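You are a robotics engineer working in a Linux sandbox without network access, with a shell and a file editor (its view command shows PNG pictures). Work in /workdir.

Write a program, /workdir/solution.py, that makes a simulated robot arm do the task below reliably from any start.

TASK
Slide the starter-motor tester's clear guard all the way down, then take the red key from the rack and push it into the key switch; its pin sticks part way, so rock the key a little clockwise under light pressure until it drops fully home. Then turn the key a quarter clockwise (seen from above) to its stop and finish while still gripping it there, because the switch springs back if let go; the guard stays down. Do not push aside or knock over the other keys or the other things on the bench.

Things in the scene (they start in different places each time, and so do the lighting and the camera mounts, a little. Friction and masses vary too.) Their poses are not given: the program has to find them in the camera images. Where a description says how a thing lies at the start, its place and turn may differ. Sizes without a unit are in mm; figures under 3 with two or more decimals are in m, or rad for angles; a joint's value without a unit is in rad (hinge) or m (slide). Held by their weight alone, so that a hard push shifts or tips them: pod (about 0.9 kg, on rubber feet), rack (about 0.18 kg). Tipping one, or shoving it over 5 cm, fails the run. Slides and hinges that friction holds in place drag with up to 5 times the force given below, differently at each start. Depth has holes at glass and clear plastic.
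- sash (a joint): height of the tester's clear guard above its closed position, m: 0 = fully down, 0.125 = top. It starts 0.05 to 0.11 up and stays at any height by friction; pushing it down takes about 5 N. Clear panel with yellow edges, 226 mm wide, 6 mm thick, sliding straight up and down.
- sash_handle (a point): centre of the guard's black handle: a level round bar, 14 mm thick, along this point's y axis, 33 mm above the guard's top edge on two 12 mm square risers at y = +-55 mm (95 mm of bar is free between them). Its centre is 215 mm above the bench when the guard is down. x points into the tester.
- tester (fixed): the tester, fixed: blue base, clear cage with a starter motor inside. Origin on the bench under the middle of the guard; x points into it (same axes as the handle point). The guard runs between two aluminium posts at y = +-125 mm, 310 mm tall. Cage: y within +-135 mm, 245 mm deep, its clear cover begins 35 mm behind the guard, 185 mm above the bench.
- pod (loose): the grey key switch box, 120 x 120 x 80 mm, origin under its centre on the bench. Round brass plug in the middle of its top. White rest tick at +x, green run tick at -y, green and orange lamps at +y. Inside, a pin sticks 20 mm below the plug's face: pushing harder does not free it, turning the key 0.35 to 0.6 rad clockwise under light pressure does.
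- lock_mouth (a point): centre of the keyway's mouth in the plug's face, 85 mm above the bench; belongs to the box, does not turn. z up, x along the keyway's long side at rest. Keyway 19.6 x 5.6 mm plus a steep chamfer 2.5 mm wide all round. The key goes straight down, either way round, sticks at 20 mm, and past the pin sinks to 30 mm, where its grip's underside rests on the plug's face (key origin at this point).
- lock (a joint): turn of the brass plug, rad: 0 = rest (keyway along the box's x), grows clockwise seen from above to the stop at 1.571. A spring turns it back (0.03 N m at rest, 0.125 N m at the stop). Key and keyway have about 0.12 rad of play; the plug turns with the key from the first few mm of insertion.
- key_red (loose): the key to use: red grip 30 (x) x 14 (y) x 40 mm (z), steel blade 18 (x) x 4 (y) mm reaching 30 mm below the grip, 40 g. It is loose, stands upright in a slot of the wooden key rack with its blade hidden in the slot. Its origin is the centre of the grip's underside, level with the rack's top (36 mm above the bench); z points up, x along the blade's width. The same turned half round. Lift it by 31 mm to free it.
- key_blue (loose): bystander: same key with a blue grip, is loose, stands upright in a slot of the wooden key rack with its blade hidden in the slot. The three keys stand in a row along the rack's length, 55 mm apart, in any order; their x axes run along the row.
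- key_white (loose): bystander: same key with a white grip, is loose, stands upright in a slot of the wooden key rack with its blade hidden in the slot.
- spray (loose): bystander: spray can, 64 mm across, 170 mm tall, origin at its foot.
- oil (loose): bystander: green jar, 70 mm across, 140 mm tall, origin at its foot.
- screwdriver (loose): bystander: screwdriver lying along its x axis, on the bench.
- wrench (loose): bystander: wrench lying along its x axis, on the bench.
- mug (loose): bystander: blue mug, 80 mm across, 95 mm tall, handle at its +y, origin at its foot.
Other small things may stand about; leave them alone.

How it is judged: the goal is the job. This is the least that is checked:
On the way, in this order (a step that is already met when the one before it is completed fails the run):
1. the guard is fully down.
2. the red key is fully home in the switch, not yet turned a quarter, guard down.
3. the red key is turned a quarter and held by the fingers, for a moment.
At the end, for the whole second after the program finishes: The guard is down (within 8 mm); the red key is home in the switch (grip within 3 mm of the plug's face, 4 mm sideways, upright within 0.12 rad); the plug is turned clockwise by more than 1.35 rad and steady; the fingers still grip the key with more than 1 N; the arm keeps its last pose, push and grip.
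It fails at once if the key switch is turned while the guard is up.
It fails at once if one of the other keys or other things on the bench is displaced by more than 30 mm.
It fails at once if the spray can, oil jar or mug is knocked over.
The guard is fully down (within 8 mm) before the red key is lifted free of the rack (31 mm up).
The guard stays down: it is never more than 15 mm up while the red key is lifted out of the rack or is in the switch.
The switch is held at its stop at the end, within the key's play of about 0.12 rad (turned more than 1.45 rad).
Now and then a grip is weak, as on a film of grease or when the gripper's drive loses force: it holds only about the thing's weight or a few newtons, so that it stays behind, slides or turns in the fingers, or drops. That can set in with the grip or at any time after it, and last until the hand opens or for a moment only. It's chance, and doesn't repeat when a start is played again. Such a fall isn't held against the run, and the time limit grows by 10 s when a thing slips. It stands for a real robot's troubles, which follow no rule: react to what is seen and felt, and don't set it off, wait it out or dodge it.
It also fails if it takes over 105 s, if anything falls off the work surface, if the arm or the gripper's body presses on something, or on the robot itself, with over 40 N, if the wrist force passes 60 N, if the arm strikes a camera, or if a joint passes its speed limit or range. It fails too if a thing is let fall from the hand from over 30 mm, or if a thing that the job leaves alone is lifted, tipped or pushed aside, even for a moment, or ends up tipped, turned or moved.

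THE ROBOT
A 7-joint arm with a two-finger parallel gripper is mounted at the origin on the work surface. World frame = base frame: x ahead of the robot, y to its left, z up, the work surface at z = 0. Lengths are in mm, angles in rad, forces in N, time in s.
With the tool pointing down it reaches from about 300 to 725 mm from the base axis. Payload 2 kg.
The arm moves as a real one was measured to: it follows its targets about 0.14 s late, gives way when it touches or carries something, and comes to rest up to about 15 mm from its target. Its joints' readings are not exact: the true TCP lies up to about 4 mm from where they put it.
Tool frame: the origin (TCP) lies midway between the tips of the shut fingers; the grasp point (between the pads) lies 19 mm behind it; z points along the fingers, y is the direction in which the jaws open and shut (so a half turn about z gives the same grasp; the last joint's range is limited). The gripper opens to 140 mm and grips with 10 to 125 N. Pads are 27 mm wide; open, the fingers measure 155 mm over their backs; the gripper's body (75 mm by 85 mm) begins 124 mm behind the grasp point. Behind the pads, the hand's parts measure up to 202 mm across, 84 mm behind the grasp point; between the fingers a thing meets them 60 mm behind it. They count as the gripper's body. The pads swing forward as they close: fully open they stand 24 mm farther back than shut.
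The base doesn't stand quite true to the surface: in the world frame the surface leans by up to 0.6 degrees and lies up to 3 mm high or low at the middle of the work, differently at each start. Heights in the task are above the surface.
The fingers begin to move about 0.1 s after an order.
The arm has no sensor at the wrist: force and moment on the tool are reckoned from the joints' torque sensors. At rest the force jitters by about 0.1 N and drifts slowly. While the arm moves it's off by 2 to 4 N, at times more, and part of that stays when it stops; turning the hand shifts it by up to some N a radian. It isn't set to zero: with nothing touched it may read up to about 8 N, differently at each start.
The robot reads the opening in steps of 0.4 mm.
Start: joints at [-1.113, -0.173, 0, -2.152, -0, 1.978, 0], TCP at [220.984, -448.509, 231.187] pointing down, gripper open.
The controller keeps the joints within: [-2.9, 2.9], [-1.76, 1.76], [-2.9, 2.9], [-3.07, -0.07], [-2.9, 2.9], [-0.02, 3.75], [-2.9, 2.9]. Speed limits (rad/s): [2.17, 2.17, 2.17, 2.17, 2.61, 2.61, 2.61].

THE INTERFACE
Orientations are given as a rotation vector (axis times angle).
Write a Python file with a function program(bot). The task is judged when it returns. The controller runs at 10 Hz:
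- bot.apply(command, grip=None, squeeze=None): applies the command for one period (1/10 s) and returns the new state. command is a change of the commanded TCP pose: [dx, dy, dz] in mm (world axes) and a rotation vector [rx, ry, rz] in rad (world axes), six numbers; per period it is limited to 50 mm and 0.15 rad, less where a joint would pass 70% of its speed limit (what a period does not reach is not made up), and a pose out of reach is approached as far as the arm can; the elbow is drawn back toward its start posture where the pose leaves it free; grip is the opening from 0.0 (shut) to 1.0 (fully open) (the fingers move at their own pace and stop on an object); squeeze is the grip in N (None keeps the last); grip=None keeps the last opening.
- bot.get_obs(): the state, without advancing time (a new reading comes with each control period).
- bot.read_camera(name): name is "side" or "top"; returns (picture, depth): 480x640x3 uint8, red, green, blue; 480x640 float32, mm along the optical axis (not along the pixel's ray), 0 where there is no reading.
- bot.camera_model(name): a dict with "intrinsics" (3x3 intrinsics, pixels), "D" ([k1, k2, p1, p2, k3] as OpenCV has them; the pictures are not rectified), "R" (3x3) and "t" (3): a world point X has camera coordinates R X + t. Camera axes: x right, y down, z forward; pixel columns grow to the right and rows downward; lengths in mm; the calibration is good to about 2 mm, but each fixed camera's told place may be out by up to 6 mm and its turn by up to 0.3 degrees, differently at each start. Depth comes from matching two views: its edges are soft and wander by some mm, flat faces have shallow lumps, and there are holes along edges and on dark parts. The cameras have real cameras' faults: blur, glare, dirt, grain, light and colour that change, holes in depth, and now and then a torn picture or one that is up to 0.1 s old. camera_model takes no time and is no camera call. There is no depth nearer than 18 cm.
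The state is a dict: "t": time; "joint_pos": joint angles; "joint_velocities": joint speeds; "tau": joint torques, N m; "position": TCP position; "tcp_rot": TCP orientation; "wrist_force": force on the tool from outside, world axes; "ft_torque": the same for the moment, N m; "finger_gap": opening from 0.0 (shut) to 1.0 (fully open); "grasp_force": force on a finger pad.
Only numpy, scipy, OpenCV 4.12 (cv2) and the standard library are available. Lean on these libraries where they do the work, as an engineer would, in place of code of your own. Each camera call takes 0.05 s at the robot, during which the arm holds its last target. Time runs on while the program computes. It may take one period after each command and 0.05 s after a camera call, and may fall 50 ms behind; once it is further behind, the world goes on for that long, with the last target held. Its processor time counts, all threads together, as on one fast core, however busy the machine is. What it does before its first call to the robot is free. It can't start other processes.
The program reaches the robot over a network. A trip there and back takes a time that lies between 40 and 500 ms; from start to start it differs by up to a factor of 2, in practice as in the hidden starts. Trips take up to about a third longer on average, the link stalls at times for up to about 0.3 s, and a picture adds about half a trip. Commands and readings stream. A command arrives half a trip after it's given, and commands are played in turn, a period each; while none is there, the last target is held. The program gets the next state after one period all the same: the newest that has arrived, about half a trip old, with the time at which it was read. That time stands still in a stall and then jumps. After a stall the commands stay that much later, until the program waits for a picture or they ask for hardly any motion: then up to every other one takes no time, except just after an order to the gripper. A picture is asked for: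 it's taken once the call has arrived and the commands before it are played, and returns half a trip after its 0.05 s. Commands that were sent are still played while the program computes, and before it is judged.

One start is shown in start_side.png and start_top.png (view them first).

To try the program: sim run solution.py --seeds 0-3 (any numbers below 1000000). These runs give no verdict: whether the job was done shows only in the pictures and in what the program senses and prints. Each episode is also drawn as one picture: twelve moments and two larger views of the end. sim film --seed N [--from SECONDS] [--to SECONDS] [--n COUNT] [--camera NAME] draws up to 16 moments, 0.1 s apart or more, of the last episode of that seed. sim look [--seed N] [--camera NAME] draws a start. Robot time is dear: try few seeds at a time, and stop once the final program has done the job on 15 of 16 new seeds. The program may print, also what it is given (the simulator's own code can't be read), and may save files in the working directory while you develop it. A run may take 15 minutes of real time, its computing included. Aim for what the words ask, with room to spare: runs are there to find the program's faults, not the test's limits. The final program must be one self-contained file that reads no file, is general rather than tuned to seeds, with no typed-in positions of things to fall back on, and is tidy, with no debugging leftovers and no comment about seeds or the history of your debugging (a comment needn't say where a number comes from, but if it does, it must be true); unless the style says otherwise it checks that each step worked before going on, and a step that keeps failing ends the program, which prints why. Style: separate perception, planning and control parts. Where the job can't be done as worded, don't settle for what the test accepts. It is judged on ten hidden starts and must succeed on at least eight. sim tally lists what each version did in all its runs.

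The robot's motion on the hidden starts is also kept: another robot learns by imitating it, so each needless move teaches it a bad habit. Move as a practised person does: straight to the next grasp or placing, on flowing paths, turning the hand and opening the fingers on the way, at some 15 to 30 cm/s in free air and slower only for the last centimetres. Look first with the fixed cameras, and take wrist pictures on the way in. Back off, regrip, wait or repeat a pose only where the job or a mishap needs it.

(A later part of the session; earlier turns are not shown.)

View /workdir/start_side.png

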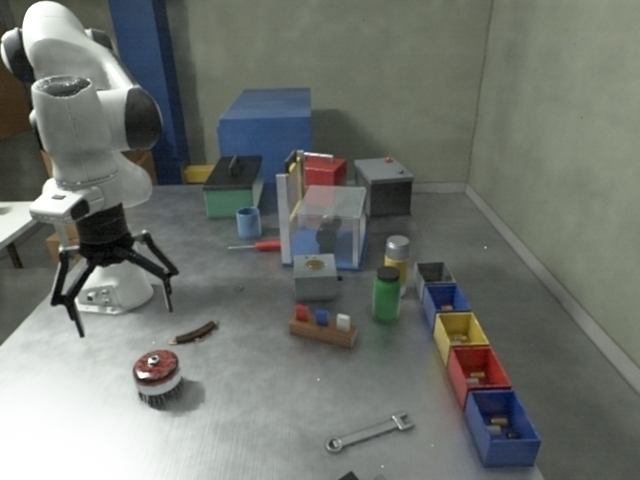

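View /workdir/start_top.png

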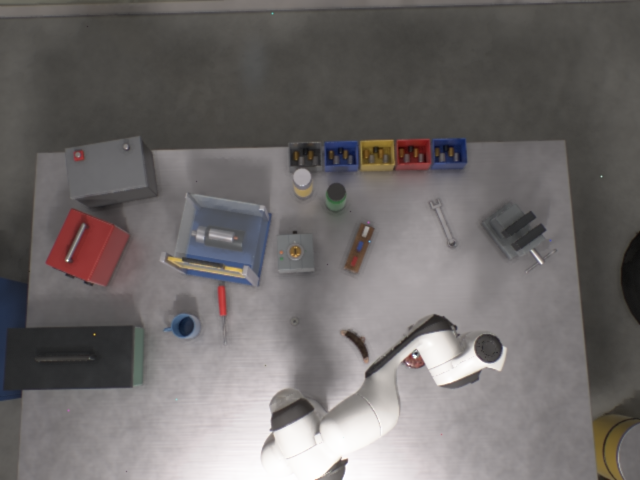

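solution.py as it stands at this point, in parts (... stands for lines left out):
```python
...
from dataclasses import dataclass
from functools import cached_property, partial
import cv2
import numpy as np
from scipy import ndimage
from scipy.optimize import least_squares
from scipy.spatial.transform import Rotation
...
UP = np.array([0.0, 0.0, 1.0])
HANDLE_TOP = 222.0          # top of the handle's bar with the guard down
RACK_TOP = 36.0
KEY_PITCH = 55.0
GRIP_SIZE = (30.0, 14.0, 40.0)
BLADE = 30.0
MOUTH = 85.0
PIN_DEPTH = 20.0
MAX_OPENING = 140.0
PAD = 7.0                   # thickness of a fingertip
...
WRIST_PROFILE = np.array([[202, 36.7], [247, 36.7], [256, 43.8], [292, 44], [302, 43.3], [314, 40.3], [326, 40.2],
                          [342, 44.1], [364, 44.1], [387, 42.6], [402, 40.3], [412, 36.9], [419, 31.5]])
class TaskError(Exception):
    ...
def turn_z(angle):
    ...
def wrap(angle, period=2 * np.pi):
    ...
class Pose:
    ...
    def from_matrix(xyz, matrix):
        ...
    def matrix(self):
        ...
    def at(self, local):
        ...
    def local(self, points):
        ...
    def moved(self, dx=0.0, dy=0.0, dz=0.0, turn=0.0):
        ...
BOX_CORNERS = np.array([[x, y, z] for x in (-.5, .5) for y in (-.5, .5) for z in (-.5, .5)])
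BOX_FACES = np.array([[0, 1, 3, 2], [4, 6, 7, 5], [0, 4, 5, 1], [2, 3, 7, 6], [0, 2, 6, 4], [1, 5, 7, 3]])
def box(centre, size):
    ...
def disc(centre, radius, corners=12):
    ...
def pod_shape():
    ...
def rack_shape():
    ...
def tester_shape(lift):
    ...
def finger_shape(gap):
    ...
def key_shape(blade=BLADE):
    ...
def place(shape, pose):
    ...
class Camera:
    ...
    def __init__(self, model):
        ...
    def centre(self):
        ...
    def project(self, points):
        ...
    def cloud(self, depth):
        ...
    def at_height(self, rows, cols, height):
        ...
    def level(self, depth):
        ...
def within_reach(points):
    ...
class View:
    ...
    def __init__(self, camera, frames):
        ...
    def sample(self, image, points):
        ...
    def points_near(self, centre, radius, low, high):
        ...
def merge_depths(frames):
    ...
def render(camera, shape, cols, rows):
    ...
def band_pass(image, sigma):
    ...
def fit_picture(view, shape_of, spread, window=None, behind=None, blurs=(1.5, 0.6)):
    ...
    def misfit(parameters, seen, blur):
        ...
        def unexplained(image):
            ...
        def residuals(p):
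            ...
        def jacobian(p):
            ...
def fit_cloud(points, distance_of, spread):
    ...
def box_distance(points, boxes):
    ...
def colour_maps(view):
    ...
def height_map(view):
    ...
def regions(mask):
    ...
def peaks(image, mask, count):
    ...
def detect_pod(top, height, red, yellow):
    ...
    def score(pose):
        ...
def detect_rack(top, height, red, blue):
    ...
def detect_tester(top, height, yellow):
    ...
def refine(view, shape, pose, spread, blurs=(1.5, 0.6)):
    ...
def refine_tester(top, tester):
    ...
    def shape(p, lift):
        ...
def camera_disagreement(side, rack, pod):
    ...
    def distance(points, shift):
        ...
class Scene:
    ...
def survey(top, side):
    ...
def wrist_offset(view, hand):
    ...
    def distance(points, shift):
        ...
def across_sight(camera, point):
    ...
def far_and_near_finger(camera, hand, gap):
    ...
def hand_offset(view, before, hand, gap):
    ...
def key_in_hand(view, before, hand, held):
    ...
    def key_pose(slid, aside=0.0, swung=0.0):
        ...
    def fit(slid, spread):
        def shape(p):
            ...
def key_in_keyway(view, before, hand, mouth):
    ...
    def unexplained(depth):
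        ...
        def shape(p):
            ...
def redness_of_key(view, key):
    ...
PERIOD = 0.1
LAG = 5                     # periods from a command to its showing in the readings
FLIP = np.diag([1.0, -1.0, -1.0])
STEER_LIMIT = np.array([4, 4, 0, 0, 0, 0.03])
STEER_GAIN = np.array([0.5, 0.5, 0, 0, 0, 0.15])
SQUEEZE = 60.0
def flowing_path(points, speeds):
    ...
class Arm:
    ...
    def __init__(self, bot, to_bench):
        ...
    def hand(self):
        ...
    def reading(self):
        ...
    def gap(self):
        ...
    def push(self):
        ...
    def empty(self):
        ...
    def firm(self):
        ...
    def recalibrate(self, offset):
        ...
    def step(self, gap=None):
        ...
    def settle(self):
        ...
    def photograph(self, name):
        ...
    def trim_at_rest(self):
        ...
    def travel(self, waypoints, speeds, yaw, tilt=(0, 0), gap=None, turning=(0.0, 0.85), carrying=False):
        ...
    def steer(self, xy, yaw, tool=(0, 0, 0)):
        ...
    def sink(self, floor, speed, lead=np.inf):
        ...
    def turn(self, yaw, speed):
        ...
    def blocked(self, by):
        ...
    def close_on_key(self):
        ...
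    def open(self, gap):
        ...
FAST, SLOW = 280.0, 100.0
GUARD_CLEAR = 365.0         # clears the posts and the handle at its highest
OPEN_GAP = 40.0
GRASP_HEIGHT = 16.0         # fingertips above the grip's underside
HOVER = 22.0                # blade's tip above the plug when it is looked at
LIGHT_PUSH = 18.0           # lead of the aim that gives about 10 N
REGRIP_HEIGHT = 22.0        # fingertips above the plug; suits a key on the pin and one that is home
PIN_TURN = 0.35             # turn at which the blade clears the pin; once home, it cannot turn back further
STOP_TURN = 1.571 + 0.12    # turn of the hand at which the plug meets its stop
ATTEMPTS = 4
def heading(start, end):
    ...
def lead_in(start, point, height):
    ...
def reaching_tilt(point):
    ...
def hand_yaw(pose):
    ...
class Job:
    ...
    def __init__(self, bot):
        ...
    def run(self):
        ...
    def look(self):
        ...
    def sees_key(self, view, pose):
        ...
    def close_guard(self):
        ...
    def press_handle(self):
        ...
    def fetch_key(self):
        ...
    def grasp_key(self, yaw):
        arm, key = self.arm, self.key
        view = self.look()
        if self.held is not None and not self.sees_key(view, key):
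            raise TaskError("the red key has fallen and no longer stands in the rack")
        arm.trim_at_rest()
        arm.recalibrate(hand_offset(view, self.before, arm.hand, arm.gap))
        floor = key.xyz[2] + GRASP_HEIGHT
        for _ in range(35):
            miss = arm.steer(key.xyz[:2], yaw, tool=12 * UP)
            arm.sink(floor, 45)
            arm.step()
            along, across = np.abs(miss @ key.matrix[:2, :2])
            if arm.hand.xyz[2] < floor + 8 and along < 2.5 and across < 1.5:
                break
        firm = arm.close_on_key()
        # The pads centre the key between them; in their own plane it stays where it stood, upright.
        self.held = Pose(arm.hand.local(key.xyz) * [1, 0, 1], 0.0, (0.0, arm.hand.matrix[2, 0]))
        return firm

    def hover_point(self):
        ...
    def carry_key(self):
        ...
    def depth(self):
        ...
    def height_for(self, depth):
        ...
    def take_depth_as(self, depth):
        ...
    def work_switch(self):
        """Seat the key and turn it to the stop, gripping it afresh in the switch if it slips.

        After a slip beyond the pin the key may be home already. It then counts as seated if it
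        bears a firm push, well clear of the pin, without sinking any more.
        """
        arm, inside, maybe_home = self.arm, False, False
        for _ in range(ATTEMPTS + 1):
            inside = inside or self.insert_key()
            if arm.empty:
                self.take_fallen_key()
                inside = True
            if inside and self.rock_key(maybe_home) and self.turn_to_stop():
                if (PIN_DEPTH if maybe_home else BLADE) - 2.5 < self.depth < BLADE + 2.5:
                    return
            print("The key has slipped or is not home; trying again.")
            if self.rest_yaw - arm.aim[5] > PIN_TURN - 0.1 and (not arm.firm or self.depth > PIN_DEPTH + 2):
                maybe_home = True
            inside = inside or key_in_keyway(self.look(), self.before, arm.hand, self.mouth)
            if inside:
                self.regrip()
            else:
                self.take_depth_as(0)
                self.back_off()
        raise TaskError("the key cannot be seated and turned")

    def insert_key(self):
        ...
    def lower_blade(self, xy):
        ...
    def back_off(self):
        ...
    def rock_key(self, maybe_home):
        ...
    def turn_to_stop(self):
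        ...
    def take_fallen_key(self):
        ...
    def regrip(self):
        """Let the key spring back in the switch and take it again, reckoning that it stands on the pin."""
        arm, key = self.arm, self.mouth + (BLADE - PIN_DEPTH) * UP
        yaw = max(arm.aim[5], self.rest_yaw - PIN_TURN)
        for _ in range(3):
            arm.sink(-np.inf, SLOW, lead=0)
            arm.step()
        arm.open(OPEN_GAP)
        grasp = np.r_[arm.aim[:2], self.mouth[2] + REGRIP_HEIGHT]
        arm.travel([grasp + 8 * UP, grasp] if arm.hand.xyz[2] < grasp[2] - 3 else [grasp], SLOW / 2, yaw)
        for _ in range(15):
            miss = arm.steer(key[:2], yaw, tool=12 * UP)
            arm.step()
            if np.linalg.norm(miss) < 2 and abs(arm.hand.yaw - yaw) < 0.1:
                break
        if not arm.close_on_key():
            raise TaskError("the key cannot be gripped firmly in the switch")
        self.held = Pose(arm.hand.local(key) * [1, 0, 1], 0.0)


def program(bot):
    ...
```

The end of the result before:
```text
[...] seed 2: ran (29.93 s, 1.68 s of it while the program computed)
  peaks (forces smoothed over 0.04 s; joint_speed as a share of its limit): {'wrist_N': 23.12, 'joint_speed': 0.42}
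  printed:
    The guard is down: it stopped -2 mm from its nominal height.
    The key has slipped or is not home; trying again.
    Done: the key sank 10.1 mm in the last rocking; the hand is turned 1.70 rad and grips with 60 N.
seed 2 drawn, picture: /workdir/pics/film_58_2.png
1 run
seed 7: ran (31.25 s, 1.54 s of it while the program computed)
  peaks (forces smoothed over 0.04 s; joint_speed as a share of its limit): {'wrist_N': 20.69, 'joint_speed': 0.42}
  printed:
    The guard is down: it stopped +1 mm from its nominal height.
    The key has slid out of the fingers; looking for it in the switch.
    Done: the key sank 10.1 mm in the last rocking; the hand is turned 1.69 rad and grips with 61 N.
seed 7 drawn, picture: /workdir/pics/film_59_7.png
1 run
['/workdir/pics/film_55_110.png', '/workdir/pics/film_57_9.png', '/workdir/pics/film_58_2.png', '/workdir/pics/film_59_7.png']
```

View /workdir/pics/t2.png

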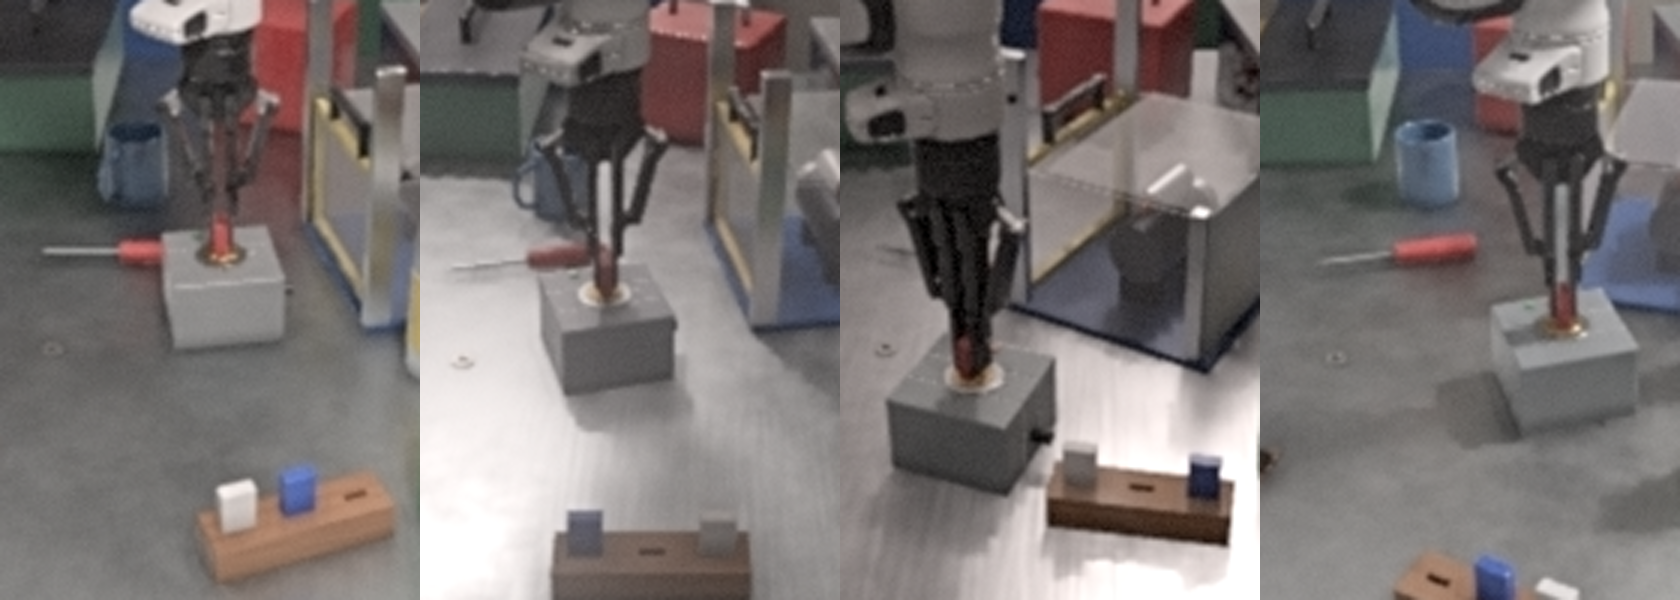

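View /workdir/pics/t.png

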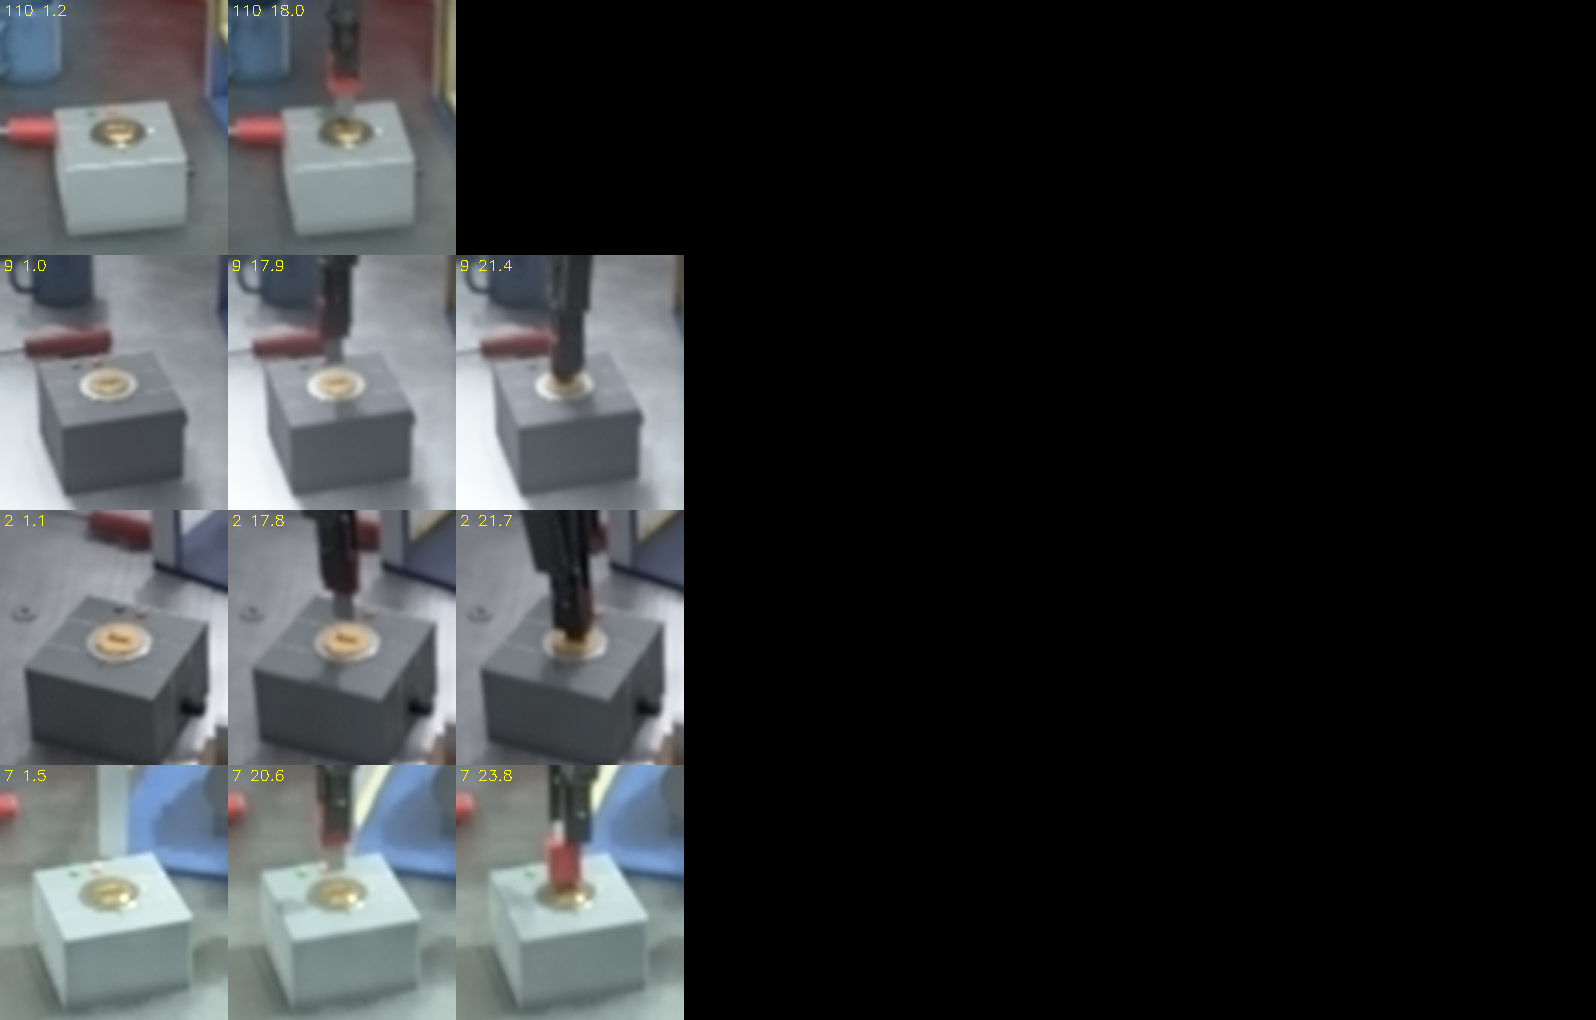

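```bash
cd /workdir && python - <<'E'
s=open('ctl.py').read()
a='''        if not arm.close_on_key():
            raise TaskError("the key cannot be gripped firmly in the switch")
'''
assert a in s; s=s.replace(a,'        arm.close_on_key()\n')
a='for _ in range(ATTEMPTS + 1):'; assert a in s; s=s.replace(a,'for _ in range(2 * ATTEMPTS):')
a='"the key cannot be seated and turned"'; assert a in s; s=s.replace(a,'"the key cannot be gripped firmly, seated and turned"')
open('ctl.py','w').write(s)
E
cat perc.py ctl.py > solution.py; python -c "import solution"; awk 'length>120' solution.py; sim run solution.py --seeds 200-207 | grep -v -e drawn -e printed; sim tally | tail -1
```

```text
seed 200: ran (26.78 s, 1.23 s of it while the program computed)
  peaks (forces smoothed over 0.04 s; joint_speed as a share of its limit): {'wrist_N': 22.63, 'joint_speed': 0.42}
    The guard is down: it stopped +0 mm from its nominal height.
    Done: the key sank 9.9 mm in the last rocking; the hand is turned 1.70 rad and grips with 61 N.
seed 201: ran (25.32 s, 1.54 s of it while the program computed)
  peaks (forces smoothed over 0.04 s; joint_speed as a share of its limit): {'wrist_N': 24.07, 'joint_speed': 0.42}
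    The guard is down: it stopped +0 mm from its nominal height.
    Done: the key sank 9.8 mm in the last rocking; the hand is turned 1.71 rad and grips with 61 N.
seed 202: ran (24.12 s, 1.27 s of it while the program computed)
  peaks (forces smoothed over 0.04 s; joint_speed as a share of its limit): {'wrist_N': 22.39, 'joint_speed': 0.42}
    The guard is down: it stopped +1 mm from its nominal height.
    Done: the key sank 9.6 mm in the last rocking; the hand is turned 1.72 rad and grips with 60 N.
seed 203: ran (25.57 s, 1.12 s of it while the program computed)
  peaks (forces smoothed over 0.04 s; joint_speed as a share of its limit): {'wrist_N': 24.4, 'joint_speed': 0.42}
    The guard is down: it stopped +0 mm from its nominal height.
    Done: the key sank 9.7 mm in the last rocking; the hand is turned 1.70 rad and grips with 61 N.
seed 204: ran (27.68 s, 1.43 s of it while the program computed)
  peaks (forces smoothed over 0.04 s; joint_speed as a share of its limit): {'wrist_N': 21.62, 'joint_speed': 0.43}
    The guard is down: it stopped +1 mm from its nominal height.
    Done: the key sank 9.9 mm in the last rocking; the hand is turned 1.71 rad and grips with 62 N.
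seed 205: ran (27.06 s, 1.36 s of it while the program computed)
  peaks (forces smoothed over 0.04 s; joint_speed as a share of its limit): {'wrist_N': 22.72, 'joint_speed': 0.41}
    The guard is down: it stopped +0 mm from its nominal height.
    Done: the key sank 9.8 mm in the last rocking; the hand is turned 1.71 rad and grips with 60 N.
seed 206: ran (25.06 s, 1.47 s of it while the program computed)
  peaks (forces smoothed over 0.04 s; joint_speed as a share of its limit): {'wrist_N': 22.85, 'joint_speed': 0.41}
    The guard is down: it stopped +3 mm from its nominal height.
    Done: the key sank 9.8 mm in the last rocking; the hand is turned 1.71 rad and grips with 61 N.
seed 207: ran (24.81 s, 1.31 s of it while the program computed)
  peaks (forces smoothed over 0.04 s; joint_speed as a share of its limit): {'wrist_N': 20.66, 'joint_speed': 0.43}
    The guard is down: it stopped +2 mm from its nominal height.
    Done: the key sank 9.8 mm in the last rocking; the hand is turned 1.70 rad and grips with 61 N.
8 run
version 24, solution.py as it stands: 8 runs, on seeds 200-207; peak wrist force 24 N, highest fall 0 mm, largest shift of a thing to be left alone 3 mm
```

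```bash
cd /workdir && sim run solution.py --seeds 208-215 | grep -v -e drawn -e printed; sim tally | tail -8
python - <<'E'
import cv2,glob,numpy as np
T=[]
for s in range(200,216):
    f=sorted(glob.glob(f'/workdir/pics/film_*_{s}.png'),key=lambda f:int(f.split('_')[1]))[-1]
    t=cv2.resize(cv2.imread(f)[790:1080,770:1060],None,fx=1.5,fy=1.5,interpolation=cv2.INTER_CUBIC)
    cv2.putText(t,str(s),(5,20),0,.7,(0,255,255),2); T.append(t)
cv2.imwrite('/workdir/pics/t2.png',np.vstack([np.hstack(T[i:i+4]) for i in (0,4,8,12)]))
E
```

View /workdir/pics/t2.png

```text
seed 208: ran (25.73 s, 1.47 s of it while the program computed)
  peaks (forces smoothed over 0.04 s; joint_speed as a share of its limit): {'wrist_N': 20.4, 'joint_speed': 0.42}
    The guard is down: it stopped -0 mm from its nominal height.
    Done: the key sank 9.9 mm in the last rocking; the hand is turned 1.70 rad and grips with 61 N.
seed 209: ran (30.12 s, 1.64 s of it while the program computed)
  peaks (forces smoothed over 0.04 s; joint_speed as a share of its limit): {'wrist_N': 26.41, 'joint_speed': 0.48}
    The guard is down: it stopped +3 mm from its nominal height.
    The key is not in the hand; going back for it.
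    Done: the key sank 9.6 mm in the last rocking; the hand is turned 1.71 rad and grips with 60 N.
seed 210: ran (25.57 s, 1.57 s of it while the program computed)
  peaks (forces smoothed over 0.04 s; joint_speed as a share of its limit): {'wrist_N': 23.29, 'joint_speed': 0.42}
    The guard is down: it stopped +2 mm from its nominal height.
    Done: the key sank 9.9 mm in the last rocking; the hand is turned 1.69 rad and grips with 61 N.
seed 211: ran (26.2 s, 1.48 s of it while the program computed)
  peaks (forces smoothed over 0.04 s; joint_speed as a share of its limit): {'wrist_N': 23.64, 'joint_speed': 0.42}
    The guard is down: it stopped +3 mm from its nominal height.
    Done: the key sank 9.8 mm in the last rocking; the hand is turned 1.69 rad and grips with 61 N.
seed 212: ran (25.53 s, 1.75 s of it while the program computed)
  peaks (forces smoothed over 0.04 s; joint_speed as a share of its limit): {'wrist_N': 24.44, 'joint_speed': 0.42}
    The guard is down: it stopped +0 mm from its nominal height.
    Done: the key sank 9.8 mm in the last rocking; the hand is turned 1.70 rad and grips with 61 N.
seed 213: ran (27.44 s, 1.32 s of it while the program computed)
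  peaks (forces smoothed over 0.04 s; joint_speed as a share of its limit): {'wrist_N': 23.26, 'joint_speed': 0.43}
    The guard is down: it stopped +2 mm from its nominal height.
    Done: the key sank 10.0 mm in the last rocking; the hand is turned 1.69 rad and grips with 61 N.
seed 214: ran (27.27 s, 1.27 s of it while the program computed)
  peaks (forces smoothed over 0.04 s; joint_speed as a share of its limit): {'wrist_N': 25.24, 'joint_speed': 0.41}
    The guard is down: it stopped -2 mm from its nominal height.
    Done: the key sank 10.0 mm in the last rocking; the hand is turned 1.71 rad and grips with 60 N.
seed 215: ran (26.51 s, 1.52 s of it while the program computed)
  peaks (forces smoothed over 0.04 s; joint_speed as a share of its limit): {'wrist_N': 19.69, 'joint_speed': 0.43}
    The guard is down: it stopped -3 mm from its nominal height.
    Done: the key sank 9.8 mm in the last rocking; the hand is turned 1.70 rad and grips with 60 N.
8 run
version 17, solution.py: 16 runs, on seeds 100-115; peak wrist force 27 N, highest fall 0 mm, largest shift of a thing to be left alone 5 mm
version 18, dev.py: 1 runs, on seeds 110; peak wrist force 24 N, highest fall 0 mm, largest shift of a thing to be left alone 0 mm
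version 19, dev.py: 1 runs, on seeds 110; peak wrist force 24 N, highest fall 0 mm, largest shift of a thing to be left alone 0 mm
version 20, dev.py: 1 runs, on seeds 9; peak wrist force 20 N, highest fall 0 mm, largest shift of a thing to be left alone 1 mm
version 21, dev.py: 1 runs, on seeds 9; peak wrist force 20 N, highest fall 0 mm, largest shift of a thing to be left alone 1 mm
version 22, dev.py: 1 runs, on seeds 2; peak wrist force 23 N, highest fall 0 mm, largest shift of a thing to be left alone 4 mm
version 23, dev.py: 1 runs, on seeds 7; peak wrist force 21 N, highest fall 5 mm, largest shift of a thing to be left alone 1 mm
version 24, solution.py as it stands: 16 runs, on seeds 200-215; peak wrist force 26 N, highest fall 0 mm, largest shift of a thing to be left alone 3 mm
```

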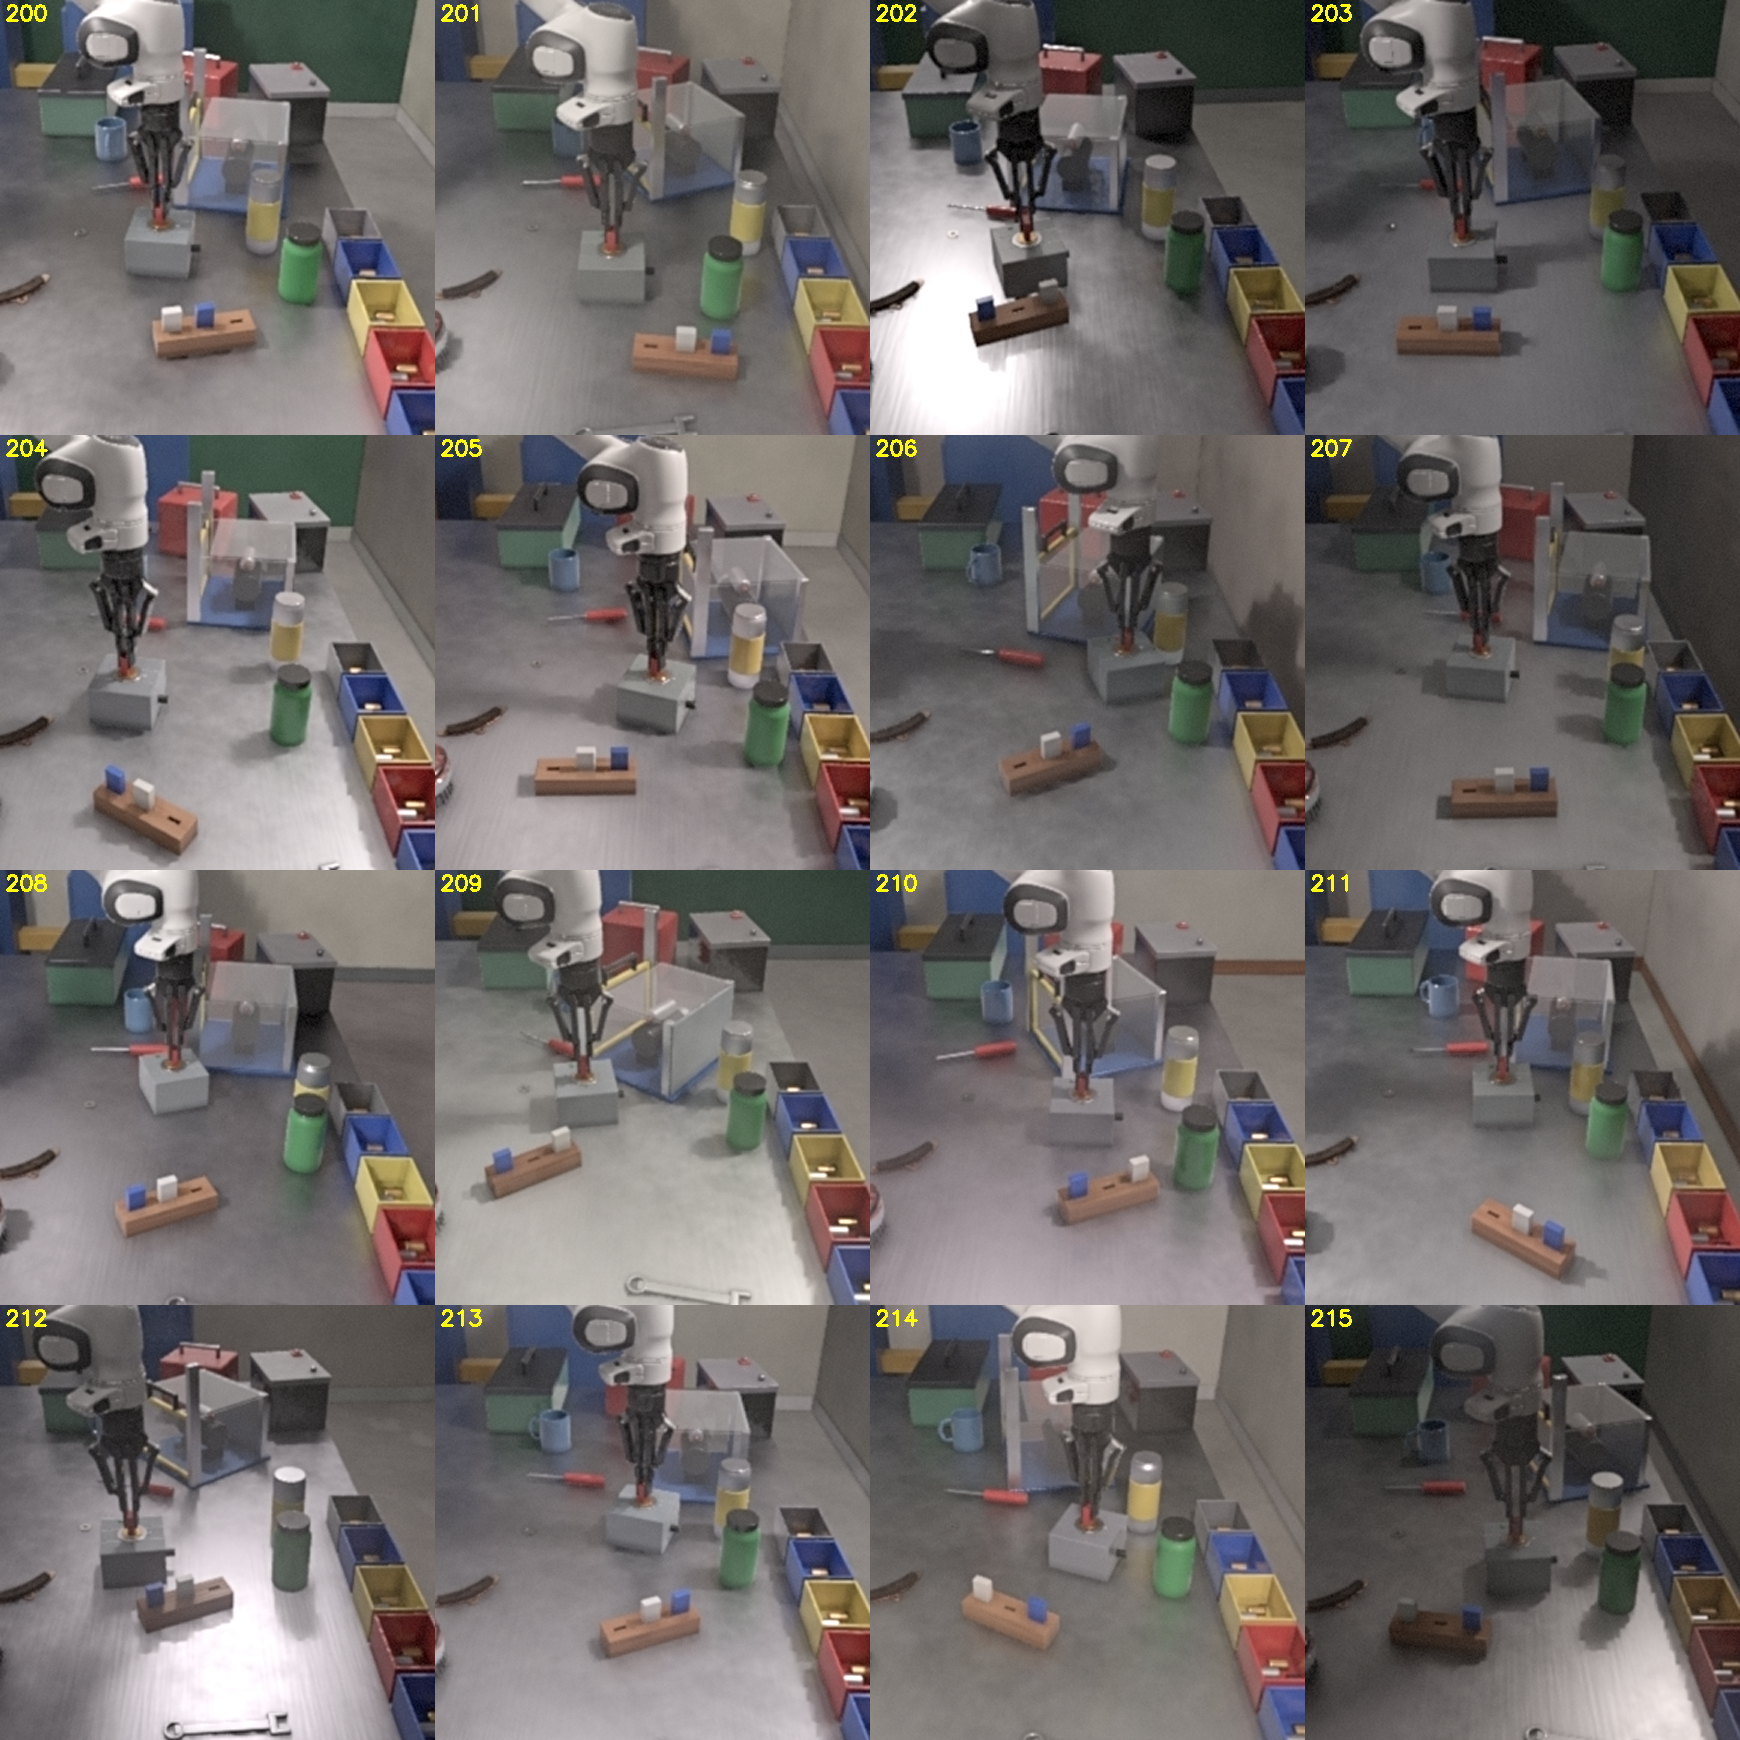

